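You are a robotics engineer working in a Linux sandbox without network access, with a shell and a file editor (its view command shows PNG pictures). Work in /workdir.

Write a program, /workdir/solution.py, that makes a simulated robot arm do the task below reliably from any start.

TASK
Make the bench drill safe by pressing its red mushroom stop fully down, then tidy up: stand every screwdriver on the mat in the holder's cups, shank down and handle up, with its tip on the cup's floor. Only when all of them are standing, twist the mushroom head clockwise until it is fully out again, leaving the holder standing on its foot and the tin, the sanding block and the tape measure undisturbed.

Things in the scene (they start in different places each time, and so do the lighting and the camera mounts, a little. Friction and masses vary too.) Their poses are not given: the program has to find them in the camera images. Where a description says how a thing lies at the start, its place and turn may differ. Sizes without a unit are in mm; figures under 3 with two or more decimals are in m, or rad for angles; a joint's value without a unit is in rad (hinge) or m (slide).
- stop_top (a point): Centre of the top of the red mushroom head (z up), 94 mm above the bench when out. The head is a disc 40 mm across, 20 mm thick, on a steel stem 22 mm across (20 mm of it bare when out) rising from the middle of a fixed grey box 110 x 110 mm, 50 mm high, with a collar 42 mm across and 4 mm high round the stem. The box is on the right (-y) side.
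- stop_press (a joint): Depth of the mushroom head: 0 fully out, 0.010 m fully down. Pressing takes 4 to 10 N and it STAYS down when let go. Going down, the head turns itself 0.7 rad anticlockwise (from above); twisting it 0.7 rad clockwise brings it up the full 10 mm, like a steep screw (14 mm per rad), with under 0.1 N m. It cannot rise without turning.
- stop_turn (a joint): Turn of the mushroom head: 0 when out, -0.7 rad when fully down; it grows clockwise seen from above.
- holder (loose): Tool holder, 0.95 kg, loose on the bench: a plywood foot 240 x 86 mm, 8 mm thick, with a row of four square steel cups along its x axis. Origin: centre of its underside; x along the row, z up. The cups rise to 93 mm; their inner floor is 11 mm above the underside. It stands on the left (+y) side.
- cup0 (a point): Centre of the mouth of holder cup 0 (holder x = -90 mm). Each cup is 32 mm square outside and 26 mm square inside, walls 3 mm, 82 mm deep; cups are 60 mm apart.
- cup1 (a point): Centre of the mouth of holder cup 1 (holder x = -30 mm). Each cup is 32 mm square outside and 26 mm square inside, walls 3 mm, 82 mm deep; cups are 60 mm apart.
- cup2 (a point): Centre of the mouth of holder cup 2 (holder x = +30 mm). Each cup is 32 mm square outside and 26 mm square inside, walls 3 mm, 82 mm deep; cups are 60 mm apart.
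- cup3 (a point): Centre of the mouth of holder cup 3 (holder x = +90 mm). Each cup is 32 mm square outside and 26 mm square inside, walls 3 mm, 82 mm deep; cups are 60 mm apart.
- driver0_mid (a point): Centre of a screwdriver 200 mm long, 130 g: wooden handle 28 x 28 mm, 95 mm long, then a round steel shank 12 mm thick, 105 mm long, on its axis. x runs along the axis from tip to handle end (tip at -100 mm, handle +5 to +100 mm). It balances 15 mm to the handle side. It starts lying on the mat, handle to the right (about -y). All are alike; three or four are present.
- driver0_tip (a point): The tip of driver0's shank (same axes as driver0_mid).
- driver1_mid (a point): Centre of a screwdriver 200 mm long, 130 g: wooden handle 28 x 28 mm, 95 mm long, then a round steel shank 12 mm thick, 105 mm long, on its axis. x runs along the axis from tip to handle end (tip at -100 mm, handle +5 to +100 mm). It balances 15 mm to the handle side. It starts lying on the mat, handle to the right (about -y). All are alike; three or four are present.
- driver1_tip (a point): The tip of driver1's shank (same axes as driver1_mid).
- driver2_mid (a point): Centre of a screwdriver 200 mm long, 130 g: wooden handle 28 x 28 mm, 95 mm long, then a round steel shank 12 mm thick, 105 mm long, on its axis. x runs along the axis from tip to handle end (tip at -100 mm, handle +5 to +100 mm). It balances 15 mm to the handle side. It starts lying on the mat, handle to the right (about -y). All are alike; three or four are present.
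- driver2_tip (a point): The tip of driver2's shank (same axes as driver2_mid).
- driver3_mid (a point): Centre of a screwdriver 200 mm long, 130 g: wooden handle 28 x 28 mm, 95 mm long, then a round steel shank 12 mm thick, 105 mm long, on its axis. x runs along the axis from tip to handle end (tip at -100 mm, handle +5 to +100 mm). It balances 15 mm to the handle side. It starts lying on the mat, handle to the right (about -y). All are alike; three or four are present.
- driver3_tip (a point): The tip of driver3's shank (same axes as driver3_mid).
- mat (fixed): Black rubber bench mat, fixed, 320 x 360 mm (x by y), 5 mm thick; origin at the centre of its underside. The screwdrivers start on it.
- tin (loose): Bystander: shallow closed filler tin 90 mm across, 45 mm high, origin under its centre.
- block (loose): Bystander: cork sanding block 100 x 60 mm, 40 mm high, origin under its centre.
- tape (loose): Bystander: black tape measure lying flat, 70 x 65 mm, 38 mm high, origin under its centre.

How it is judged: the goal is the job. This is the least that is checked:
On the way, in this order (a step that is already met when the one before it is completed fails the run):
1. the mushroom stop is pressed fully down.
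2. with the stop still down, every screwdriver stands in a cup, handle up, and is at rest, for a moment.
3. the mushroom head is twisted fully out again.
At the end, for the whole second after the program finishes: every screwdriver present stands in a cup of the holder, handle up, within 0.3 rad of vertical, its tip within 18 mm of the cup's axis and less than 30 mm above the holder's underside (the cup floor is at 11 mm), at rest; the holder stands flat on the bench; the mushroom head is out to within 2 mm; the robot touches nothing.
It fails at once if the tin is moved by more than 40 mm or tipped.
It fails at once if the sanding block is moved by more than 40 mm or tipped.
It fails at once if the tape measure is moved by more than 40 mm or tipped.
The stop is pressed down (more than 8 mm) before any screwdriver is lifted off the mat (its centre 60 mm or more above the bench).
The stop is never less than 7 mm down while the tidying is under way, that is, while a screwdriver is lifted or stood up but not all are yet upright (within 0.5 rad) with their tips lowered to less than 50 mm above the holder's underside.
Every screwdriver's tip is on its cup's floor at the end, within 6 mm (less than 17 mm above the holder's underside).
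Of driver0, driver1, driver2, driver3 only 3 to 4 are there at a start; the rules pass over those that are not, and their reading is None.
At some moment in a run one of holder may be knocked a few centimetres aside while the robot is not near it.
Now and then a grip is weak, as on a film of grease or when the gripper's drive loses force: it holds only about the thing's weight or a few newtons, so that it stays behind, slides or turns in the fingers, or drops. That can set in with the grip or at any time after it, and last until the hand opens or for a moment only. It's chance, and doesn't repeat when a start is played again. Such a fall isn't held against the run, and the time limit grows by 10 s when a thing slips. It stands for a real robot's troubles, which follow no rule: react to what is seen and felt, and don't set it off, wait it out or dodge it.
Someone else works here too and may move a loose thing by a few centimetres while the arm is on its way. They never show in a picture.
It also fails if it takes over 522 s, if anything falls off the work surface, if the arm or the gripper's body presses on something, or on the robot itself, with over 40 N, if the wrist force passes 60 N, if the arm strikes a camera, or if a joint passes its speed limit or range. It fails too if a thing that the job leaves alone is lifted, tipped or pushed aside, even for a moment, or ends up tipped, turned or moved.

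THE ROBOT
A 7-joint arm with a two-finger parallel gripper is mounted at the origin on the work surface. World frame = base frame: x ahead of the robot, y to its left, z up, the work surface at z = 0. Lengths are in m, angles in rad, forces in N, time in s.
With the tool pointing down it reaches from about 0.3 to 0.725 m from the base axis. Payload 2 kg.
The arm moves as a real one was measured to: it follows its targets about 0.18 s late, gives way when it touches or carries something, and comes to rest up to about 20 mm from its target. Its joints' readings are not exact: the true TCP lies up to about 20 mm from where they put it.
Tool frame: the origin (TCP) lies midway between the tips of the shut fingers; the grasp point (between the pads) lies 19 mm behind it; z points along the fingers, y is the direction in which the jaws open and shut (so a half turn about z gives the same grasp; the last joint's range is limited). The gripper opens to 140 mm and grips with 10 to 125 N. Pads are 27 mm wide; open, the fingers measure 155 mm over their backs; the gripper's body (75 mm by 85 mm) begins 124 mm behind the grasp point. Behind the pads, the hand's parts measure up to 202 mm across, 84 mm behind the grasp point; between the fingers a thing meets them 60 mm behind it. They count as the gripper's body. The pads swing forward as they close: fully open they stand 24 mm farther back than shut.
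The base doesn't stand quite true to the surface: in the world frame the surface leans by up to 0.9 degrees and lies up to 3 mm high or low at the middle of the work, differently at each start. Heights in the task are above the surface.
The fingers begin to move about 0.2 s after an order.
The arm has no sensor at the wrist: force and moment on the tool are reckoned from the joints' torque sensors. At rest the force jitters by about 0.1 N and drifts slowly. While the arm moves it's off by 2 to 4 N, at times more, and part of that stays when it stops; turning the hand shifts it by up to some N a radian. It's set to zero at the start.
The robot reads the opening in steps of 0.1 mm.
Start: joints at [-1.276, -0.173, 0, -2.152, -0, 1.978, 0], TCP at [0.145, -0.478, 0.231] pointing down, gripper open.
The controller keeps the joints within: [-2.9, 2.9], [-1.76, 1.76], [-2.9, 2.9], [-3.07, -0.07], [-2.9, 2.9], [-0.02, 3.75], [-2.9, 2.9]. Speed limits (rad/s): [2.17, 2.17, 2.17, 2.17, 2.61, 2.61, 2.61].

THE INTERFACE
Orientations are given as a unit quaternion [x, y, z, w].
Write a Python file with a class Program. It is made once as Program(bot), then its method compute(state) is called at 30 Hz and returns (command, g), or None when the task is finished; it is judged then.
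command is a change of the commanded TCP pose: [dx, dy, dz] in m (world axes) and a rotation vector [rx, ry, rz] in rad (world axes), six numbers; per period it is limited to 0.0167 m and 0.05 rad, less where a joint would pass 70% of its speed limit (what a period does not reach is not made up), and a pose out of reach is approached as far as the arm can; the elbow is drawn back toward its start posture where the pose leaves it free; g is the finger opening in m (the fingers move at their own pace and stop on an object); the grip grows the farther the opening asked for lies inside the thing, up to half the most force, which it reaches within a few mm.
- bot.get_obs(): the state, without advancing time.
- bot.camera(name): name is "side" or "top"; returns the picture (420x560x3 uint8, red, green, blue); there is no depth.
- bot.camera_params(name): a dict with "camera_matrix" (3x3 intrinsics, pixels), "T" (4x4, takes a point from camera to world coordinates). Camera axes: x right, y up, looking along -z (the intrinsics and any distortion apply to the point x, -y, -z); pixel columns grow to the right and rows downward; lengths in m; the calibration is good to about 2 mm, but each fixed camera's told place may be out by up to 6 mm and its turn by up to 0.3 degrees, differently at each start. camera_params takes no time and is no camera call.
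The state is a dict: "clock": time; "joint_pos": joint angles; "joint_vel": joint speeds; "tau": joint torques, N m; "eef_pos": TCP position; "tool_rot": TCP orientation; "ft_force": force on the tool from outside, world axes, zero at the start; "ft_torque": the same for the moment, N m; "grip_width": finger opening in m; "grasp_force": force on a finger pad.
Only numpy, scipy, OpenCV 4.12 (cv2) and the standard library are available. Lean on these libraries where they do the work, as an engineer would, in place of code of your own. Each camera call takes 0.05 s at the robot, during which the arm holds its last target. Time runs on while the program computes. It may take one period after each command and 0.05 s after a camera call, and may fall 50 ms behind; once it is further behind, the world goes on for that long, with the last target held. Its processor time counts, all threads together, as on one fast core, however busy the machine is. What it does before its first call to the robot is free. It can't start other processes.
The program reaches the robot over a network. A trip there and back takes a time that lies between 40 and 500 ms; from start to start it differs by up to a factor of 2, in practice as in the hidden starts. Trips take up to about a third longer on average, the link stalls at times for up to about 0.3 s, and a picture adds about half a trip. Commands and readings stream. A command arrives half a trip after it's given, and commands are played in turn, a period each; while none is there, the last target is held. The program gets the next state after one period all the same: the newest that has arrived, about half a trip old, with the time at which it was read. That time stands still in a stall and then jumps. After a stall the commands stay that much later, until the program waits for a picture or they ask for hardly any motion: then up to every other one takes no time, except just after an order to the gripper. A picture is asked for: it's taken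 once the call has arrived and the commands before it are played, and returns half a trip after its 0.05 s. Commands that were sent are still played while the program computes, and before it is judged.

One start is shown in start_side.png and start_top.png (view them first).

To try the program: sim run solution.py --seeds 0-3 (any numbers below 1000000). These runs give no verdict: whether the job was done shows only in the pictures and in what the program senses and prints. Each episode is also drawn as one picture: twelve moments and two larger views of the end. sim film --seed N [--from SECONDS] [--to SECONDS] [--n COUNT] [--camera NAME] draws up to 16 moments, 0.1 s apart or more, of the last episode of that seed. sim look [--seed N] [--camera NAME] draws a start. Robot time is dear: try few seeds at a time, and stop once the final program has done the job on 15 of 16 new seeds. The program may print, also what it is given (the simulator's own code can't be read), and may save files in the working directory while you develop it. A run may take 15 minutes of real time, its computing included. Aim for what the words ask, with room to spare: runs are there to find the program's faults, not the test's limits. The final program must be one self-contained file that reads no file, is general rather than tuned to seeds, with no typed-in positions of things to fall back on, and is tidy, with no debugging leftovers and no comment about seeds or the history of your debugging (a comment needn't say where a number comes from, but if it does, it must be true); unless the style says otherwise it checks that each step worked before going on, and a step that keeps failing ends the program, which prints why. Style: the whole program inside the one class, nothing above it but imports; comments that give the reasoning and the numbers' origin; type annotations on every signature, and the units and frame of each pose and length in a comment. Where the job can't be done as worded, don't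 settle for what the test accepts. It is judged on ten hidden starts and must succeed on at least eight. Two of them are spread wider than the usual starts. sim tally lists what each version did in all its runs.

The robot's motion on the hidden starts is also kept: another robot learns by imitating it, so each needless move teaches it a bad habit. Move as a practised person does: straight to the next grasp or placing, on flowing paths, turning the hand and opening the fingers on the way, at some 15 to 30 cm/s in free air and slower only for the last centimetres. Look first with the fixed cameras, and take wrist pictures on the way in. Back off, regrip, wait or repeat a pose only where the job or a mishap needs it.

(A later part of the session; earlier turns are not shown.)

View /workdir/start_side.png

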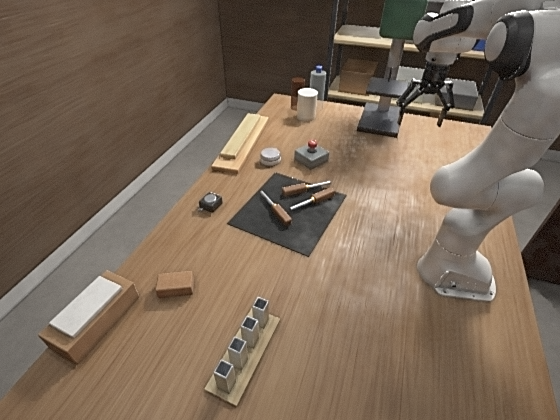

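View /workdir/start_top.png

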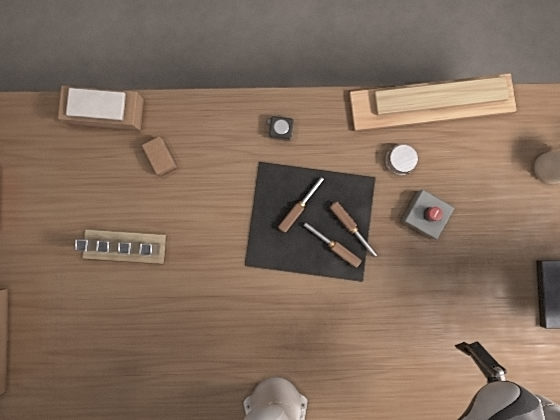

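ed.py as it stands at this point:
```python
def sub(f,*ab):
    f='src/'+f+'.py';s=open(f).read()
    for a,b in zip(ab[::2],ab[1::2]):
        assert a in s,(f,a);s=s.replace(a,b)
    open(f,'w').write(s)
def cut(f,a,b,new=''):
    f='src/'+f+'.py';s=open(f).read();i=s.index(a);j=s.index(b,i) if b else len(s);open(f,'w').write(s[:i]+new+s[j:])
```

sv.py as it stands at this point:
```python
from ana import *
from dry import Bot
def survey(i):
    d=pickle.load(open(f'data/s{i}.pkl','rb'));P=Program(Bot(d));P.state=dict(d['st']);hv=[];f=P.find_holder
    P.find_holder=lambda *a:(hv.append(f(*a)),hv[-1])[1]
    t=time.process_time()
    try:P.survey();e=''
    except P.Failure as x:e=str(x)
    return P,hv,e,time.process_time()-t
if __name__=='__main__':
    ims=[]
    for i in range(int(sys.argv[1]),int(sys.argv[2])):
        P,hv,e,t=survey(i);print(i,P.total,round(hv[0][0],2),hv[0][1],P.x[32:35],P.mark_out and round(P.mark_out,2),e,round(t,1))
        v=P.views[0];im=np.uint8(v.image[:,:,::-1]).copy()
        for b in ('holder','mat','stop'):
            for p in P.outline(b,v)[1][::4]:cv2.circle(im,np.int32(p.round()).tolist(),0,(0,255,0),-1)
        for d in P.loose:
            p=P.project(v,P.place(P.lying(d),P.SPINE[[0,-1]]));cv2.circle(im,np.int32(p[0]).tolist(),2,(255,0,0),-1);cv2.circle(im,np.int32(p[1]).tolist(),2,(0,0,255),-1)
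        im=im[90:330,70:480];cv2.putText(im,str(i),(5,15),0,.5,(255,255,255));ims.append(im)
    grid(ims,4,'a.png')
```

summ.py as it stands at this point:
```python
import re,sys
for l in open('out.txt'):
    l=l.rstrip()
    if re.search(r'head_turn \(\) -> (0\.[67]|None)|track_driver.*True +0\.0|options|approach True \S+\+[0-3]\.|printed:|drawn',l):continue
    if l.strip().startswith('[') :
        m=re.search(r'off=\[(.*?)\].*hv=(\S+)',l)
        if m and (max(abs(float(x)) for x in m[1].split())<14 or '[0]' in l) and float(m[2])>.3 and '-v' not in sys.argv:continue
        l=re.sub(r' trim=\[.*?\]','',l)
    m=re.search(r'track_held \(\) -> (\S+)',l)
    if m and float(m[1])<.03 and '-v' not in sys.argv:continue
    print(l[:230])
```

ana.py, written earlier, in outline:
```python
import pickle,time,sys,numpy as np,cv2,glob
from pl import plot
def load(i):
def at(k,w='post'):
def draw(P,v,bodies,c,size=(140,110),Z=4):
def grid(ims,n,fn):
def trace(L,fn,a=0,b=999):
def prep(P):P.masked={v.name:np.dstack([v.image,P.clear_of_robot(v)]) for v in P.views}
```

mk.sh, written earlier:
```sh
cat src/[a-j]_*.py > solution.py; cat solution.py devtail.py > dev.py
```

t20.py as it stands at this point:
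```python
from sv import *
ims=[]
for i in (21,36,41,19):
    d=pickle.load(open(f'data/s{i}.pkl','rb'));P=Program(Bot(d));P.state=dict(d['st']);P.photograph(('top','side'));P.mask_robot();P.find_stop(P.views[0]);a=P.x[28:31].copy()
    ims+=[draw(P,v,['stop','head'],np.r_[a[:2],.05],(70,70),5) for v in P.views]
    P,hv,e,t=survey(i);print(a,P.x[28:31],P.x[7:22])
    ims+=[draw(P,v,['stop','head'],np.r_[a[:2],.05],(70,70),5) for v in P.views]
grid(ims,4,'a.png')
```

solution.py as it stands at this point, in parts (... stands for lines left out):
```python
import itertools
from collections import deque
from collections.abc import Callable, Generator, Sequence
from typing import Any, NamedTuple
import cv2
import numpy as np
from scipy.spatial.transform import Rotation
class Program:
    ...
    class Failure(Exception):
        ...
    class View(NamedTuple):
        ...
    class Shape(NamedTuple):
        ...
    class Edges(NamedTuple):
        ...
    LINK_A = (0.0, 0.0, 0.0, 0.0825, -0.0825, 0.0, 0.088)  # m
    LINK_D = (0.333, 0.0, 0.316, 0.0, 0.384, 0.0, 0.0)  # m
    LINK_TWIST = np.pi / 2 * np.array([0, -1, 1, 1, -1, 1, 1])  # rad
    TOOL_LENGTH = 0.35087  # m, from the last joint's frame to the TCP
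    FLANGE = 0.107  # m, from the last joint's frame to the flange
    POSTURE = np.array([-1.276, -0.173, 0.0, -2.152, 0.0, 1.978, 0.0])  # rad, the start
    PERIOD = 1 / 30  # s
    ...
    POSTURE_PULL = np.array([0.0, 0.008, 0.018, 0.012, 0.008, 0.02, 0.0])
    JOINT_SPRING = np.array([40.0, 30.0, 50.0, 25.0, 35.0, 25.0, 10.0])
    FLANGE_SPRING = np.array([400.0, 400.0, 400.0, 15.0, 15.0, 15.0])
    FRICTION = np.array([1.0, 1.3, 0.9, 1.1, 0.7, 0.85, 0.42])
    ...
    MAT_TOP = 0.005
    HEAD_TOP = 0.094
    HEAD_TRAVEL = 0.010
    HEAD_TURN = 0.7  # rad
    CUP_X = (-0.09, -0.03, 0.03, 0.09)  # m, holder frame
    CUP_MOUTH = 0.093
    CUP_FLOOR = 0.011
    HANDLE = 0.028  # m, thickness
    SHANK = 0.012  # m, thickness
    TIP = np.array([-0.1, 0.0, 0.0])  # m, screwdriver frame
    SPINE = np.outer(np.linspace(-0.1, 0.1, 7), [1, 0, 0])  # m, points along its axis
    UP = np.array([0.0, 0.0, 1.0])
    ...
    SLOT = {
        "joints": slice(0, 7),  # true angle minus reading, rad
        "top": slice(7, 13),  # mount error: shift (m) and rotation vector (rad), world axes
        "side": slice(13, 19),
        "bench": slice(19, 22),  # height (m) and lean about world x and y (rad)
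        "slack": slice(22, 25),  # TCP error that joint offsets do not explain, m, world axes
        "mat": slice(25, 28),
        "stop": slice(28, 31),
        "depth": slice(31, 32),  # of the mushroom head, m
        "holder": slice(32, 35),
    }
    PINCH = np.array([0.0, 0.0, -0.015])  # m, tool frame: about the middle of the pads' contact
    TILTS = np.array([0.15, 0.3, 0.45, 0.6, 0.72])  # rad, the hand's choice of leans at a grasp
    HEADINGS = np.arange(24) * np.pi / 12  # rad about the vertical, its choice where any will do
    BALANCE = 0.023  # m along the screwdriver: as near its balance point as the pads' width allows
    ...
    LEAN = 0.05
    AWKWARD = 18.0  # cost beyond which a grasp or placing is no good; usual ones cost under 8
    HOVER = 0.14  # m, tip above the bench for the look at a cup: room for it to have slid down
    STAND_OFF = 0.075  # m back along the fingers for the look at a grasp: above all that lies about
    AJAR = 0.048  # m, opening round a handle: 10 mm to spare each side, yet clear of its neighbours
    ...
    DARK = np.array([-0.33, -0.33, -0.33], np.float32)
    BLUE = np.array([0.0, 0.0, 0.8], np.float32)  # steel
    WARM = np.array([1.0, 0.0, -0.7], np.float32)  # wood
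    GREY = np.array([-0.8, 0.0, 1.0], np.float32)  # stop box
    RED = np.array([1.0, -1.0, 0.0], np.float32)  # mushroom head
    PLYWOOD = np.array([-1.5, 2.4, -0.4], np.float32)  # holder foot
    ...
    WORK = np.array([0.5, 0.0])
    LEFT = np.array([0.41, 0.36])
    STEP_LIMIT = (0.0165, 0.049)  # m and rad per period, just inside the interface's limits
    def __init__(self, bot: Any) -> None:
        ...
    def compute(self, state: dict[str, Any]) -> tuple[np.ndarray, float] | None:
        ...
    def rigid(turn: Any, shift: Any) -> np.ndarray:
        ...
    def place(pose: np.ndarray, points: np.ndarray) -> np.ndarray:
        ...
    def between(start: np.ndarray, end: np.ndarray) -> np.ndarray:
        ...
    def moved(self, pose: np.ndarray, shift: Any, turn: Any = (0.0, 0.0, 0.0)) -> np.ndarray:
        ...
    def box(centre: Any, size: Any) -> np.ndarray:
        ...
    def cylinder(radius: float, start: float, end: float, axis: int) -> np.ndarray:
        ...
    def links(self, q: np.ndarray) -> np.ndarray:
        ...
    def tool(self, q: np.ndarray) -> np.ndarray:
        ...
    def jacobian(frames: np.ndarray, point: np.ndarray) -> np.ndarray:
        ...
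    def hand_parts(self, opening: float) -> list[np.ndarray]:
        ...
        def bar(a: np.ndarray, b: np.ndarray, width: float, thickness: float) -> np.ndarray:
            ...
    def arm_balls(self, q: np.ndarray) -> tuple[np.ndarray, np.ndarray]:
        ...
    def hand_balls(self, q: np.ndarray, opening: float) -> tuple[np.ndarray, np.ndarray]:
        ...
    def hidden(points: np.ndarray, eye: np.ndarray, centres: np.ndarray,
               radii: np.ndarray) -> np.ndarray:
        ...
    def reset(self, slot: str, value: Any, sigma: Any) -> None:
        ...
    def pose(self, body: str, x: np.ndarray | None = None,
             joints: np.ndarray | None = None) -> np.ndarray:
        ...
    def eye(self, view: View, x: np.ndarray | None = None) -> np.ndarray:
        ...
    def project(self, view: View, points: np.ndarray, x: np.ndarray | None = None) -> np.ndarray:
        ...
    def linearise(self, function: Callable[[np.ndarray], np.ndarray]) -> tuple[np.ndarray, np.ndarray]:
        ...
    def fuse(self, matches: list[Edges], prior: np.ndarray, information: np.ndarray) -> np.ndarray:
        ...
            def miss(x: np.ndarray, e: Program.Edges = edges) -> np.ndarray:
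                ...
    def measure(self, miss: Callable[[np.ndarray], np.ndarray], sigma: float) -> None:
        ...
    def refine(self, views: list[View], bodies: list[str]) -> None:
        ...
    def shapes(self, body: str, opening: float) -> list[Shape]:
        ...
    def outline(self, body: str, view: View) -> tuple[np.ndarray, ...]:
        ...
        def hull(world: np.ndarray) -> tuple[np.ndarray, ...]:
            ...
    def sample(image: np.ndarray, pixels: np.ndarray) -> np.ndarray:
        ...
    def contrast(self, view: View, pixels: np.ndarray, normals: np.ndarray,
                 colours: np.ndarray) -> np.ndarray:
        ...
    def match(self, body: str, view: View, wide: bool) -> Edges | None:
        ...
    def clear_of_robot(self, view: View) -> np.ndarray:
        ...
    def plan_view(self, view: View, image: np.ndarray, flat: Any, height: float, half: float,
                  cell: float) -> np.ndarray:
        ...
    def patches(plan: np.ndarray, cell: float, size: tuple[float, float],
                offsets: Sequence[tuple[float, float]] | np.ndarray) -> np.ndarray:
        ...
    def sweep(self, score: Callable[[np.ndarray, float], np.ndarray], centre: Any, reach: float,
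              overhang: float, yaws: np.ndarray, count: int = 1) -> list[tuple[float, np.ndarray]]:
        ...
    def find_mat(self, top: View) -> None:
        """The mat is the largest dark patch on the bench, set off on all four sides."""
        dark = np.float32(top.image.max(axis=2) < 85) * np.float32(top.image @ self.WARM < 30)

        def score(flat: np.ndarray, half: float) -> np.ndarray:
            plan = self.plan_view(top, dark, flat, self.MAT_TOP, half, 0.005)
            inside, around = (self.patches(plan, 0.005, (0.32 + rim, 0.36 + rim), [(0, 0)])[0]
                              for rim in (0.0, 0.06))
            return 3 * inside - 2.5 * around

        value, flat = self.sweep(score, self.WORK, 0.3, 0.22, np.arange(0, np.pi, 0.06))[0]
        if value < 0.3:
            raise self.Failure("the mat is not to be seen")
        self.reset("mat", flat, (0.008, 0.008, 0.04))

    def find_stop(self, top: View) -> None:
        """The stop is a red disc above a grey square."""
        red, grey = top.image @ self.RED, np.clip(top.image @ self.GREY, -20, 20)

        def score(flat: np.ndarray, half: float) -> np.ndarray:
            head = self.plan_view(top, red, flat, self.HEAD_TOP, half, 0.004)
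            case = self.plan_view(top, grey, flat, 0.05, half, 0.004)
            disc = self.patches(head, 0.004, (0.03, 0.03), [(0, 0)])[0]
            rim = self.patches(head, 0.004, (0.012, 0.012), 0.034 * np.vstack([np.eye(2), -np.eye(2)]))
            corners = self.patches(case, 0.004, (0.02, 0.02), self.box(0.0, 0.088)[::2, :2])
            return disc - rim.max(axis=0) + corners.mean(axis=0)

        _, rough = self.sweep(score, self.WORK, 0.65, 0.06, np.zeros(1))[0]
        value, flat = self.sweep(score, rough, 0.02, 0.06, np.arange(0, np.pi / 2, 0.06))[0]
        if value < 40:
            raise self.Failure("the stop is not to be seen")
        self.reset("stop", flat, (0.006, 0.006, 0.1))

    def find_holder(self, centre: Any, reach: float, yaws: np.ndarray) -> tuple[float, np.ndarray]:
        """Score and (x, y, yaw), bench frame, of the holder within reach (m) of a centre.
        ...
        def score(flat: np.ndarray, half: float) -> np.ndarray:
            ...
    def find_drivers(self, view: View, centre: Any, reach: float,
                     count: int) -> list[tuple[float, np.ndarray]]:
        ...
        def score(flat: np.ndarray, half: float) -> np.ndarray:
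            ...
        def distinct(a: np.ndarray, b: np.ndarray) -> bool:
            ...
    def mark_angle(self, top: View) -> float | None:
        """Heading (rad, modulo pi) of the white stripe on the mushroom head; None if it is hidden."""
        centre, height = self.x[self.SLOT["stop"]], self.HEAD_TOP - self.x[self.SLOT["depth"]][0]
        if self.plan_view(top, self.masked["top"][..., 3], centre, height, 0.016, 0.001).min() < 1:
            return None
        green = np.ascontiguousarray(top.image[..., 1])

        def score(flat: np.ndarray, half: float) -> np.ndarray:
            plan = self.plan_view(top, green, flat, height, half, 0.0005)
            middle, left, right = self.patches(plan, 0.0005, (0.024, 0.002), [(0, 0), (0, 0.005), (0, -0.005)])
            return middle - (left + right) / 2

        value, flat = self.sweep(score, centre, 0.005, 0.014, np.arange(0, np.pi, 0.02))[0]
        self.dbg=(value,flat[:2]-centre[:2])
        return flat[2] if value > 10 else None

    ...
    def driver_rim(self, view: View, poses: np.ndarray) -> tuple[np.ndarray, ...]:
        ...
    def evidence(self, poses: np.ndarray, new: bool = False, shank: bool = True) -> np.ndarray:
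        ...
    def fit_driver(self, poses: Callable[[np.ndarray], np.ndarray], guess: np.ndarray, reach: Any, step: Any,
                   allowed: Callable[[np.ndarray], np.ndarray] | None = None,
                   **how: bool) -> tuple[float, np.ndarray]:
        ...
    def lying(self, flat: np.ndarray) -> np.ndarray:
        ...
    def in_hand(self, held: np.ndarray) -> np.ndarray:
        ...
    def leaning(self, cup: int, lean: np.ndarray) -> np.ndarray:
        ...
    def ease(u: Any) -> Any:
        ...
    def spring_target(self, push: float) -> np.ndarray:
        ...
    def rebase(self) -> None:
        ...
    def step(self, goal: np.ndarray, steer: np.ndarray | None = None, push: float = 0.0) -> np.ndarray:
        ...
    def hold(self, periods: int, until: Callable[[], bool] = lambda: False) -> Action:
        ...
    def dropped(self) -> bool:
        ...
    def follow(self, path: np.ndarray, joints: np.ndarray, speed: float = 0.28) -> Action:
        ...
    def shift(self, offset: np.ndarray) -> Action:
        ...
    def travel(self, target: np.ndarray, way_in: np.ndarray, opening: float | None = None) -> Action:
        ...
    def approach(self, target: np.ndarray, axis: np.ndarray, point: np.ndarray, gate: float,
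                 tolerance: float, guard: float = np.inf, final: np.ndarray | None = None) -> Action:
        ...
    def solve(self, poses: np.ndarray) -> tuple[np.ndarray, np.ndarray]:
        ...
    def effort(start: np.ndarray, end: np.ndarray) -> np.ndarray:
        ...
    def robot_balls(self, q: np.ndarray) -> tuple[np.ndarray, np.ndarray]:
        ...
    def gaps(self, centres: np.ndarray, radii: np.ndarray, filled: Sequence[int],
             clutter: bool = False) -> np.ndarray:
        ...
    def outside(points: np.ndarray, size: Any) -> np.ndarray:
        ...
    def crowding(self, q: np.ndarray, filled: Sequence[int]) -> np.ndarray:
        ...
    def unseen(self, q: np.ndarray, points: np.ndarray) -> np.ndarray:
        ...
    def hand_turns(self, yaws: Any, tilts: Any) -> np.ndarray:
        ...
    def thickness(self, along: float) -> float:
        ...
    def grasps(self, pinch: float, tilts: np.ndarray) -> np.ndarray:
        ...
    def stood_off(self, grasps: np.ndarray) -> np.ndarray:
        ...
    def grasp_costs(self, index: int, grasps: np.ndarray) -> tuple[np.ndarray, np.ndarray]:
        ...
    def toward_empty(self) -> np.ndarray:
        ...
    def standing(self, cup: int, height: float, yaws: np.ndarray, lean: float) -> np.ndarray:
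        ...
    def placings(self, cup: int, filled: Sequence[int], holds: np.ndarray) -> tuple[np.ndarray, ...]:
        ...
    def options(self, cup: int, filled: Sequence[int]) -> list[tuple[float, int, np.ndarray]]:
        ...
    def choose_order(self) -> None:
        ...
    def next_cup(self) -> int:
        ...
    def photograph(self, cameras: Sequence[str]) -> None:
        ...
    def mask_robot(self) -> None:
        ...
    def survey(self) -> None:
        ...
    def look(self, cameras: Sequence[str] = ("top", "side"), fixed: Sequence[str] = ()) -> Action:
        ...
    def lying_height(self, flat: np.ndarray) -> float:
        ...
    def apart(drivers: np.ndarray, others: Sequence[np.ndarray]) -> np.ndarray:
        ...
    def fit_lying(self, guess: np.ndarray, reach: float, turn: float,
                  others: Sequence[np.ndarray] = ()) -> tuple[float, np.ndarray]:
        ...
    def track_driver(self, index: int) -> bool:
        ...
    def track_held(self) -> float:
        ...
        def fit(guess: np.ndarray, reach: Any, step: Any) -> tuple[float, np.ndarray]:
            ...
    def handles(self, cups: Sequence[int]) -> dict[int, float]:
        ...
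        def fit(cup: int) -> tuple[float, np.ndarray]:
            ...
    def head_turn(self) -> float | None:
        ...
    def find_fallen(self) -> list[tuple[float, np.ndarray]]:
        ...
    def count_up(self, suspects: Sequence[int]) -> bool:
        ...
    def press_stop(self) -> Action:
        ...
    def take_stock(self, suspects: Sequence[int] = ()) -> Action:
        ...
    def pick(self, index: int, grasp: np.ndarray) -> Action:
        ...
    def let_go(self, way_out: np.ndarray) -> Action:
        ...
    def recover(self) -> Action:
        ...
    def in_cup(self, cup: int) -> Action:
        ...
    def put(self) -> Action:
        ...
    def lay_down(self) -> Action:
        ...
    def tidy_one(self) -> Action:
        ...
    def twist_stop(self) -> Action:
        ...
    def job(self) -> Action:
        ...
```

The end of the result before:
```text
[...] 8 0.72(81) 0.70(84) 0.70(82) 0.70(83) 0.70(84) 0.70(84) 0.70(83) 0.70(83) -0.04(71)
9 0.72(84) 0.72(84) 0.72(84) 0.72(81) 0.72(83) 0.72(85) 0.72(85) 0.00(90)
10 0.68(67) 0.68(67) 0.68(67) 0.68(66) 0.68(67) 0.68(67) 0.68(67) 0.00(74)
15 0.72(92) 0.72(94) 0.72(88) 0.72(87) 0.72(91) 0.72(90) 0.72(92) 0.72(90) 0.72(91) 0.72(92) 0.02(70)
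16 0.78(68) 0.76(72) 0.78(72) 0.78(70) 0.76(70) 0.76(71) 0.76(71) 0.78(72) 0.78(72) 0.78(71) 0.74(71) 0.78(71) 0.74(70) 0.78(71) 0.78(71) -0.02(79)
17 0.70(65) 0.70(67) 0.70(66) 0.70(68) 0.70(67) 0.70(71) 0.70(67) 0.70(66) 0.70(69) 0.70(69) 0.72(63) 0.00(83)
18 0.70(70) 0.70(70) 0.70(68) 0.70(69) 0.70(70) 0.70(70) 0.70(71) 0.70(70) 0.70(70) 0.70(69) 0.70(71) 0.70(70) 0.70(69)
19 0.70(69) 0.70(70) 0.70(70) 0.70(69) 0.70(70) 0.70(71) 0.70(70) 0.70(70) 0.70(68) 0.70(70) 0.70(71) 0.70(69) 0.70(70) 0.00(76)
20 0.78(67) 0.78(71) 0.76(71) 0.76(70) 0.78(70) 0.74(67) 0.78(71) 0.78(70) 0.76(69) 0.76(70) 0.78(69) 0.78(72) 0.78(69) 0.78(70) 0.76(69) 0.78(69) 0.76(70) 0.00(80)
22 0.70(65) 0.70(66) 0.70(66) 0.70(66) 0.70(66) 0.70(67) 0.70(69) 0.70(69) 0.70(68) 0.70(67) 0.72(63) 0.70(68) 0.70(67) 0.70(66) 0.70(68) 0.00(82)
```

```bash
cd /workdir && export OMP_NUM_THREADS=1 OPENBLAS_NUM_THREADS=1; python3 - <<'E'
from ed import *
sub('f1_search','''        self.dbg=(value,flat[:2]-centre[:2])
        return flat[2] if value > 10 else None''','''        return flat[2] if value > 15 else None  # it stands out by 35 or more''',
'''            middle, left, right = self.patches(plan, 0.0005, (0.024, 0.002), [(0, 0), (0, 0.005), (0, -0.005)])
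''','''            middle, left, right = self.patches(plan, 0.0005, (0.024, 0.002), np.outer([0, 1, -1], [0, 0.005]))
''')
sub('i_look','0.22, 5)','0.22, 7)')
E
sh mk.sh; cat > t22.py <<'E'
from sv import *
for i in range(48):
    d=pickle.load(open(f'data/s{i}.pkl','rb'));P=Program(Bot(d));P.state=dict(d['st']);P.photograph(('top','side'));P.mask_robot()
    sw=P.sweep;keep=[];P.sweep=lambda sc,c,r,o,y:(keep.append(sw(sc,c,r,o,y,4)),keep[-1])[1]
    P.find_mat(P.views[0]);P.find_stop(P.views[0]);m=keep[0];s=keep[1]
    far=[v for v,f in s if np.linalg.norm(f[:2]-s[0][1][:2])>.06]
    v=P.views[0];mp=P.plan_view(v,v.image.max(2),P.x[25:28],.005,.14,.01)
    print(i,f'mat {m[0][0]:.2f} ({np.percentile(mp,60):.0f}) stop {s[0][0]:.0f}/{far[0] if far else 0:.0f}->{keep[2][0][0]:.0f} n={survey(i)[0].total}',end=' | ' if i%3<2 else '\n')
E
python3 t22.py
```

```text
0 mat 0.94 (56) stop 74/27->92 n=4 | 1 mat 0.95 (62) stop 70/36->95 n=3 | 2 mat 0.93 (61) stop 66/20->83 n=4
3 mat 0.91 (64) stop 65/19->81 n=4 | 4 mat 0.98 (51) stop 87/20->87 n=3 | 5 mat 0.92 (63) stop 64/19->87 n=4
6 mat 0.90 (67) stop 79/24->81 n=3 | 7 mat 0.98 (68) stop 73/25->72 n=3 | 8 mat 0.92 (64) stop 74/20->94 n=4
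9 mat 0.92 (57) stop 72/10->81 n=4 | 10 mat 0.84 (67) stop 57/16->80 n=4 | 11 mat 0.88 (66) stop 53/20->78 n=4
12 mat 0.77 (75) stop 62/25->90 n=3 | 13 mat 0.98 (52) stop 60/16->87 n=3 | 14 mat 0.92 (61) stop 75/19->82 n=3
15 mat 0.82 (74) stop 61/31->83 n=4 | 16 mat 0.83 (68) stop 66/16->87 n=4 | 17 mat 0.94 (50) stop 77/16->93 n=4
18 mat 0.91 (66) stop 48/31->71 n=4 | 19 mat 0.91 (63) stop 45/23->68 n=4 | 20 mat 0.77 (64) stop 71/31->76 n=3
21 mat 0.75 (71) stop 55/25->74 n=3 | 22 mat 0.91 (61) stop 84/19->89 n=4 | 23 mat 0.95 (55) stop 58/16->72 n=4
24 mat 0.95 (59) stop 63/20->66 n=3 | 25 mat 0.80 (68) stop 80/15->87 n=4 | 26 mat 0.92 (63) stop 82/20->86 n=4
27 mat 0.82 (71) stop 62/19->72 n=3 | 28 mat 0.94 (57) stop 72/26->95 n=4 | 29 mat 0.94 (63) stop 82/24->83 n=3
30 mat 0.91 (66) stop 84/29->90 n=4 | 31 mat 0.96 (53) stop 76/19->87 n=3 | 32 mat 0.98 (60) stop 81/20->80 n=3
33 mat 0.96 (61) stop 78/32->83 n=3 | 34 mat 0.90 (67) stop 83/24->87 n=3 | 35 mat 0.73 (75) stop 64/21->85 n=3
36 mat 0.96 (60) stop 50/26->53 n=3 | 37 mat 0.98 (61) stop 92/29->98 n=3 | 38 mat 0.89 (70) stop 82/30->86 n=3
39 mat 1.00 (54) stop 81/26->86 n=3 | 40 mat 0.91 (67) stop 87/23->90 n=3 | 41 mat 0.86 (65) stop 55/30->72 n=3
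42 mat 0.97 (63) stop 70/20->81 n=3 | 43 mat 0.76 (74) stop 86/23->92 n=4 | 44 mat 0.92 (60) stop 52/21->70 n=4
45 mat 0.99 (57) stop 82/25->83 n=3 | 46 mat 0.85 (74) stop 63/21->73 n=4 | 47 mat 0.90 (65) stop 71/41->77 n=4
```

```bash
cd /workdir && export OMP_NUM_THREADS=1 OPENBLAS_NUM_THREADS=1; python3 - <<'E'
from ed import *
sub('f1_search','''        _, rough = self.sweep(score, self.WORK, 0.65, 0.06, np.zeros(1))[0]
        value, flat = self.sweep(score, rough, 0.02, 0.06, np.arange(0, np.pi / 2, 0.06))[0]
        if value < 40:''','''        finds = [self.sweep(score, rough, 0.02, 0.06, np.arange(0, np.pi / 2, 0.06))[0]
                 for _, rough in self.sweep(score, self.WORK, 0.65, 0.06, np.zeros(1), 3)]
        value, flat = max(finds, key=lambda find: find[0])
        if value < 35:''','top.image.max(axis=2) < 85','top.image.max(axis=2) < 95')
E
sh mk.sh; cat > t23.py <<'E'
from sv import *
T=pickle.load(open('truth.pkl','rb'))
for i in range(48):
    P,hv,e,t=survey(i);d=P.x-T[i];print(i,P.total,e,(np.abs(d[[25,26,28,29,32,33]]).max()*1e3).round(1),round(t,1),end=' | ')
E
python3 t23.py; echo; python3 -m pyflakes solution.py;  awk 'length>110{print FILENAME":"FNR": "$0}' src/*.py; sim run dev.py --seeds 13-16 > out.txt; python3 summ.py; tail -5 out.txt
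```

View /workdir/pics/film_38_9.png

```text
0 4  0.3 1.4 | 1 3  2.1 1.1 | 2 4  0.3 1.2 | 3 4  0.9 1.0 | 4 3  1.0 1.1 | 5 4  2.0 1.0 | 6 3  1.0 1.1 | 7 3  1.2 1.2 | 8 4  1.3 1.3 | 9 4  1.9 1.3 | 10 4  1.7 1.3 | 11 4  0.6 1.4 | 12 3  1.0 1.3 | 13 3  3.3 1.7 | 14 3  1.6 1.3 | 15 4  1.3 1.3 | 16 4  1.4 1.1 | 17 4  2.1 1.1 | 18 4  1.4 1.1 | 19 4  3.2 1.1 | 20 3  0.6 1.3 | 21 3  14.5 1.9 | 22 4  1.1 1.7 | 23 4  0.5 1.5 | 24 3  1.2 1.7 | 25 4  1.4 1.6 | 26 4  0.6 1.2 | 27 3  1.0 1.3 | 28 4  1.1 1.5 | 29 3  1.5 1.7 | 30 4  0.7 1.4 | 31 3  3.0 1.5 | 32 3  0.7 1.2 | 33 3  1.1 1.4 | 34 3  0.7 1.8 | 35 3  0.9 2.2 | 36 3  1.2 1.9 | 37 3  0.8 1.8 | 38 3  1.3 1.6 | 39 3  0.8 1.9 | 40 3  2.8 1.4 | 41 3  1.6 1.6 | 42 3  1.4 1.5 | 43 4  1.9 1.9 | 44 4  2.7 2.0 | 45 3  0.8 2.0 | 46 4  1.2 1.6 | 47 4  0.4 2.0 | 
seed 13: ran (70.27 s, 2.16 s of it while the program computed)
  peaks (forces smoothed over 0.04 s; joint_speed as a share of its limit): {'wrist_N': 28.27, 'joint_speed': 0.4}; upsets: ['holder was moved 32 mm at 21.2 s', 'holder knocked at 59.9 s']
    dump run_1799223911.310
        touch 2.6
        handles ([],) -> {}    0.02s
        in_cup True ['side'] [-0.7  0.5 13. ] [ 2.6  0.3 94.9]
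        handles ([3],) -> {3: 2.23}    0.02s
        in_cup True ['side'] [-3.6 -1.7  6.1] [-1.1 -2.  88.1]
        handles ([3, 2],) -> {3: 2.54, 2: 1.49}    0.04s
        in_cup True ['top'] [ 0.1  2.5 15.6] [ 3.   1.7 97.5]
        handles ([1, 2, 3],) -> {1: 1.96, 3: 1.92, 2: 1.08}    0.08s
        count_up ((),) -> True ([], [3, 2, 1]) > ([], [3, 2, 1]) 0.08s
        head_turn () -> 0.0    0.08s
    Done: the screwdrivers stand in the holder and the stop is out again.
seed 14: ran (103.62 s, 3.16 s of it while the program computed)
  peaks (forces smoothed over 0.04 s; joint_speed as a share of its limit): {'wrist_N': 21.35, 'joint_speed': 0.44}; upsets: ['holder knocked at 22.7 s']
    dump run_1799223911.285
        touch -0.6
        handles ([],) -> {}    0.01s
        in_cup False ['side'] [ 19.3 -48.9  13.4] [ 21.9 -49.   95.4]
        handles ([],) -> {}    0.01s
        in_cup True ['side'] [-4.2 -3.7 15.2] [-2.1 -3.  97.2]
        track_driver (0,) -> True    0.20s
        handles ([3],) -> {3: 2.16}    0.02s
        in_cup True ['side'] [-1.5 -1.8 10.2] [ 2.2 -1.  92.2]
        handles ([3, 2],) -> {2: 3.26, 3: 2.6}    0.04s
        in_cup True ['side'] [-2.5 -4.5 15.4] [ 0.1 -4.2 97.4]
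        handles ([2, 1],) -> {2: 2.61, 1: 2.52}    0.10s
        in_cup True ['side'] [-3.3 -4.  14.4] [ 0.3 -2.6 96.3]
        handles ([0, 1, 2, 3],) -> {2: 2.58, 1: 2.19, 0: 2.09, 3: 2.02}    0.11s
        count_up ((),) -> True ([], [3, 2, 1, 0]) > ([], [3, 2, 1, 0]) 0.11s
        head_turn () -> 0.0    0.14s
    Done: the screwdrivers stand in the holder and the stop is out again.
seed 15: ran (67.09 s, 2.38 s of it while the program computed)
  peaks (forces smoothed over 0.04 s; joint_speed as a share of its limit): {'wrist_N': 22.73, 'joint_speed': 0.44}; upsets: ['holder knocked at 33.3 s']
    dump run_1799223910.841
        touch -1.6
        handles ([],) -> {}    0.02s
        in_cup True ['top'] [-4.2  1.  12.2] [-0.   1.5 94.1]
        track_driver (1,) -> True    0.34s
        handles ([3],) -> {3: 1.2}    0.02s
        approach True 35.0+4.1s trim [-0.1  0.  -0.4]
        in_cup True ['side'] [-2.3 -0.7 11.1] [ 1.7 -0.5 93. ]
        handles ([3, 2],) -> {2: 2.63, 3: 2.28}    0.05s
        in_cup True ['side'] [-0.7  2.1  6.9] [ 3.4  2.  88.8]
        handles ([1, 2, 3],) -> {2: 3.09, 1: 0.99, 3: 1.02}    0.09s
        count_up ((),) -> True ([], [3, 2, 1]) > ([], [3, 2, 1]) 0.09s
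        head_turn () -> -0.04    0.08s
    Done: the screwdrivers stand in the holder and the stop is out again.
seed 16: ran (139.27 s, 6.11 s of it while the program computed)
  peaks (forces smoothed over 0.04 s; joint_speed as a share of its limit): {'wrist_N': 23.2, 'joint_speed': 0.46}; upsets: ['holder was moved 20 mm at 17.3 s']
    dump run_1799223910.854
        touch 0.2
        handles ([],) -> {}    0.02s
        in_cup True ['side'] [-3.3  0.6 13.2] [ 0.9  0.4 95.1]
        handles ([3],) -> {3: 2.79}    0.02s
        in_cup True ['side'] [-4.5 -3.8  9.2] [-1.3 -2.6 91.1]
        track_driver (0,) -> True    0.69s
        handles ([3, 2],) -> {2: 2.52, 3: 1.81}    0.04s
        in_cup True ['side'] [-3.  -1.5 10.6] [ 0.2 -0.4 92.6]
        handles ([2, 1],) -> {2: 2.83, 1: 2.39}    0.04s
        track_held () -> 0.149 [0.0233 0.0068 2.992 ] > [0.0387 0.0139 2.8432] 0.08s
        in_cup True ['side'] [-2.9 -6.5  8.5] [ 0.7 -5.  90.4]
        handles ([0, 1, 2, 3],) -> {1: 2.87, 3: 2.08, 2: 1.41, 0: -0.69}    0.10s
        find_fallen () -> [(np.float64(2.619577517112096), array([0.4224, 0.2044, 2.5732, 0.0925, 0.1452])), (np.float64(1.4028630331158638), array([0.4326, 0.211 , 2.5575, 0.014 , 0.    ])), (np.float64(-3.539641699443261), array
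        count_up ((),) -> True ([], [3, 2, 1, 0]) > ([[0.422, 0.204, 2.573, 0.093, 0.145]], [3, 2, 1]) 2.36s
        track_driver (0,) -> True    0.26s
        track_driver (0,) -> True    0.76s
        track_driver (0,) -> True    0.14s
        track_driver (0,) -> True    0.40s
        track_driver (0,) -> True    0.19s
        track_driver (0,) -> True    0.18s
        track_driver (0,) -> True    0.25s
        track_driver (0,) -> True    0.20s
        track_driver (0,) -> True    0.11s
        track_driver (0,) -> True    0.27s
        track_driver (0,) -> True    0.15s
    Giving up: too many grasps have failed.
4 run
seed 13 drawn, picture: /workdir/pics/film_78_13.png
seed 14 drawn, picture: /workdir/pics/film_78_14.png
seed 15 drawn, picture: /workdir/pics/film_78_15.png
seed 16 drawn, picture: /workdir/pics/film_78_16.png
4 run
```

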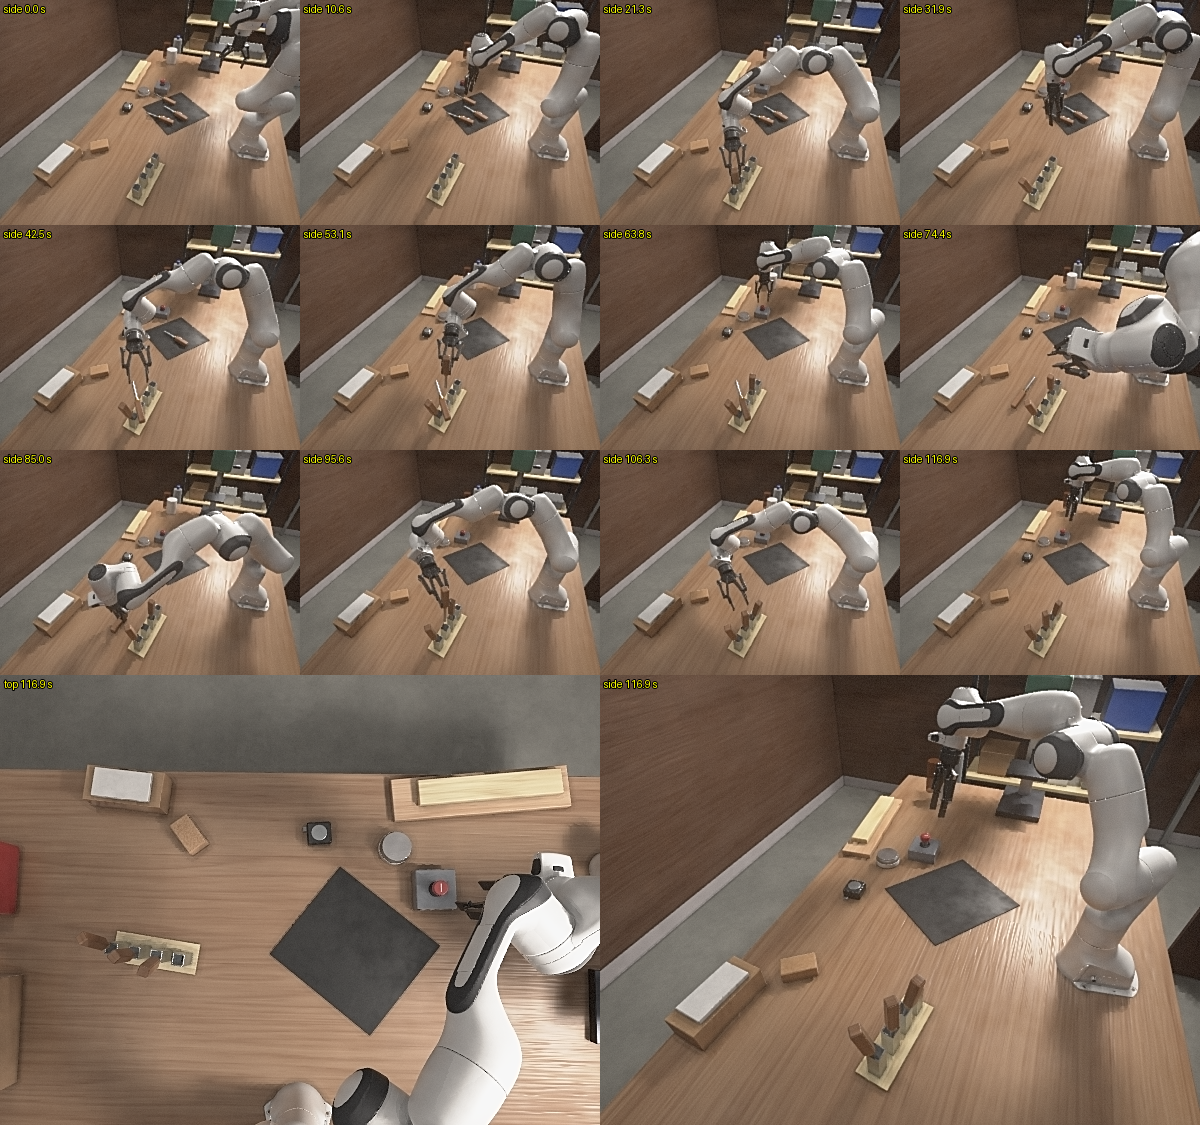

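```bash
cd /workdir && export OMP_NUM_THREADS=1 OPENBLAS_NUM_THREADS=1; sed -n '/seed 16: ran/,$p' out.txt | grep -v head_turn| sed -n '38,66p' | cut -c1-200; cat > t24.py <<'E'
from ana import *
L,K=load('3910.854')
i0=[i for i,k in enumerate(K) if len(k['pre']['filled'])==3 and k['pre']['held'] is not None][0]
ims=[]
for i in range(i0,i0+4):
    P=at(K[i]);print(i,P.state['clock']);Ts=[]
    if P.held is not None:
        Ts=[(P.pose('hand')@P.in_hand(P.held),(0,255,0))]
        if i==i0:Ts.append((P.pose('hand')@P.in_hand(K[i+1]['pre']['held']),(255,255,0)))
    for v in P.views:ims.append(drawd(P,v,Ts,P.place(P.pose('holder'),np.array([-.09,0,.15])),(120,130),4))
grid(ims,3,'a.png');t=K[i0]['pre']['state']['clock']
for l in L[::6]:
    if t-4<l[0]['clock']<t+6:print(round(l[0]['clock'],1),l[0]['grip_width'],round(l[0]['grasp_force']),l[0]['ft_force'],l[2][:3,3])
E
python3 t24.py
```

View /workdir/a.png

View /workdir/pics/film_78_16.png

```text
        approach True 51.8+3.5s trim [-2.6  0.9  0.1]
    [10] t=56.4 s cpu=0.10 off=[-0.  -0.2  2.7] trim=[-3.  1.  0.] hv=1.25 hol=[0.4492 0.2632 0.9505] q=[-0.39  0.51  0.24 -2.14  1.03  1.64  0.53]
        in_cup True ['side'] [-3.  -1.5 10.6] [ 0.2 -0.4 92.6]
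        options [3.5]
    [11] t=61.0 ts cpu=0.14 off=[-5.8 -1.5 -0.9] trim=[0. 0. 0.] hv=0.99 hol=[0.4487 0.2639 0.9477] q=[-0.14 -0.09  0.13 -2.47 -0.2   2.34  1.85]
        track_driver (0,) -> True    0.01s
        approach True 61.0+1.8s trim [-0.4  0.1 -0.1]
    [12] t=68.2 ts cpu=0.16 off=[ 2.   0.1 -0.3] trim=[-0.  0. -0.] hv=0.88 hol=[0.4487 0.2641 0.9487] q=[-0.36  0.22  0.04 -2.25  1.03  1.33  0.55]
        handles ([2, 1],) -> {2: 2.83, 1: 2.39}    0.04s
        track_held () -> 0.149 [0.0233 0.0068 2.992 ] > [0.0387 0.0139 2.8432] 0.08s
        approach True 68.2+3.7s trim [-2.7 -1.   0.3]
    [13] t=73.0 s cpu=0.10 off=[ 4.1 -2.3  0.4] trim=[-3. -1.  0.] hv=1.20 hol=[0.449  0.2638 0.9516] q=[-0.37  0.31  0.13 -2.26  0.94  1.63  0.55]
        in_cup True ['side'] [-2.9 -6.5  8.5] [ 0.7 -5.  90.4]
    [14] t=78.2 ts cpu=0.17 off=[-3.7  1.  -1. ] trim=[0. 0. 0.] hv=0.73 hol=[0.4485 0.2643 0.9505] q=[-0.64  0.52 -0.07 -1.5   0.04  2.01  0.59]
        handles ([0, 1, 2, 3],) -> {1: 2.87, 3: 2.08, 2: 1.41, 0: -0.69}    0.10s
        find_fallen () -> [(np.float64(2.619577517112096), array([0.4224, 0.2044, 2.5732, 0.0925, 0.1452])), (np.float64(1.4028630331158638), array([0.4326, 0.211 , 2.5575, 0.014 , 0.    ])), (np.floa
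        count_up ((),) -> True ([], [3, 2, 1, 0]) > ([[0.422, 0.204, 2.573, 0.093, 0.145]], [3, 2, 1]) 2.36s
        options [5.3]
    [15] t=84.0 t cpu=0.10 off=[-6.3 -0.9 -0.3] trim=[0. 0. 0.] hv=0.81 hol=[0.4485 0.2652 0.9465] q=[ 0.16 -0.42  0.65 -2.6  -0.05  2.3   1.37]
        track_driver (0,) -> True    0.26s
        approach True 84.0+1.8s trim [ 0.9  0.8 -1. ]
        options [4.0]
    [16] t=89.2 t cpu=0.13 off=[ 0.9  2.2 -0.5] trim=[ 1.  1. -1.] hv=0.89 hol=[0.4487 0.2651 0.9465] q=[ 0.54 -0.33  0.27 -2.58 -0.28  2.28  1.57]
        track_driver (0,) -> True    0.76s
        approach True 89.2+2.4s trim [ 0.8 -0.5  0.1]
        options [3.8]
    [17] t=95.3 t cpu=0.14 off=[1.3 1.  1.6] trim=[ 1. -1.  0.] hv=0.88 hol=[0.4488 0.265  0.9464] q=[ 0.72 -0.52  0.14 -2.75 -0.29  2.32  1.38]
        track_driver (0,) -> True    0.14s
        approach True 95.3+1.3s trim [-0.2 -0.5  0.2]
12 68.1833
13 73.0333
14 78.2167
15 84.05
64.4 0.025529999999999997 63 [-0.203 -0.741  2.626] [ 0.457 -0.052  0.012]
64.5 0.025529999999999997 63 [-0.197 -0.639  2.673] [ 0.457 -0.052  0.012]
64.7 0.025529999999999997 61 [-0.427 -0.394 -1.548] [ 0.455 -0.052  0.017]
64.9 0.025529999999999997 61 [-1.63  -0.44  -1.484] [ 0.456 -0.053  0.032]
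65.2 0.025529999999999997 61 [-2.639 -1.057 -1.286] [ 0.451 -0.039  0.092]
65.3 0.025529999999999997 61 [-1.535 -0.331 -1.83 ] [ 0.437 -0.009  0.122]
65.5 0.025529999999999997 61 [-2.591 -0.461 -0.197] [0.427 0.023 0.149]
65.7 0.025529999999999997 61 [-1.891 -0.269 -1.227] [0.422 0.048 0.169]
65.9 0.025529999999999997 61 [ 0.518  0.656 -2.093] [0.419 0.075 0.191]
66.2 0.025529999999999997 61 [-1.704  0.414 -0.09 ] [0.415 0.103 0.212]
66.3 0.025529999999999997 61 [-1.644 -1.139 -3.224] [0.412 0.125 0.23 ]
66.6 0.025529999999999997 61 [-1.497 -0.361 -2.17 ] [0.406 0.15  0.248]
68.4 0.025529999999999997 61 [-0.871  1.669 -2.613] [0.392 0.194 0.26 ]
68.6 0.025529999999999997 61 [-0.857  1.684 -2.612] [0.392 0.194 0.26 ]
68.8 0.025529999999999997 61 [-0.859  1.652 -2.655] [0.392 0.194 0.26 ]
69.0 0.025529999999999997 61 [-1.464  1.633 -2.29 ] [0.393 0.194 0.258]
69.2 0.025529999999999997 61 [-2.238  2.217 -1.619] [0.395 0.192 0.253]
69.4 0.025529999999999997 61 [-2.527  1.622 -1.756] [0.397 0.189 0.252]
69.6 0.025529999999999997 61 [-3.478  2.985 -1.468] [0.396 0.189 0.253]
69.8 0.025529999999999997 61 [-3.311  1.55  -1.397] [0.394 0.188 0.248]
70.0 0.025529999999999997 61 [-2.636  0.935 -1.349] [0.392 0.188 0.245]
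70.2 0.025529999999999997 61 [-2.018  0.362 -1.728] [0.391 0.187 0.241]
70.4 0.025529999999999997 61 [-2.207  0.811 -2.004] [0.39  0.187 0.237]
70.6 0.025529999999999997 61 [-1.917  0.516 -2.744] [0.39  0.187 0.234]
70.8 0.025529999999999997 61 [-3.265  0.507 -2.471] [0.391 0.187 0.231]
71.0 0.025529999999999997 61 [-3.807  0.931 -2.979] [0.392 0.187 0.222]
71.2 0.025529999999999997 61 [-2.108  0.621 -1.94 ] [0.392 0.188 0.217]
71.4 0.025529999999999997 61 [-1.278  1.988 -0.081] [0.392 0.188 0.209]
71.6 0.025529999999999997 61 [-3.096  1.467 -1.116] [0.392 0.188 0.201]
71.8 0.025529999999999997 61 [-2.237  1.456 -0.741] [0.393 0.188 0.197]
72.0 0.025529999999999997 61 [-1.663  0.826 -1.558] [0.393 0.189 0.19 ]
73.2 0.025529999999999997 62 [ 0.198 -0.036 -0.985] [0.402 0.192 0.142]
73.4 0.025529999999999997 62 [ 0.089 -0.021 -1.022] [0.402 0.192 0.142]
73.6 0.025529999999999997 62 [ 0.082 -0.087 -1.008] [0.402 0.192 0.142]
73.8 0.027875999999999998 9 [-0.293 -0.131 -0.651] [0.402 0.192 0.142]
73.9 0.049956 0 [-1.394  0.957  0.906] [0.402 0.193 0.142]
74.1 0.061961999999999996 0 [-1.1    1.237 -0.118] [0.4   0.196 0.142]
```

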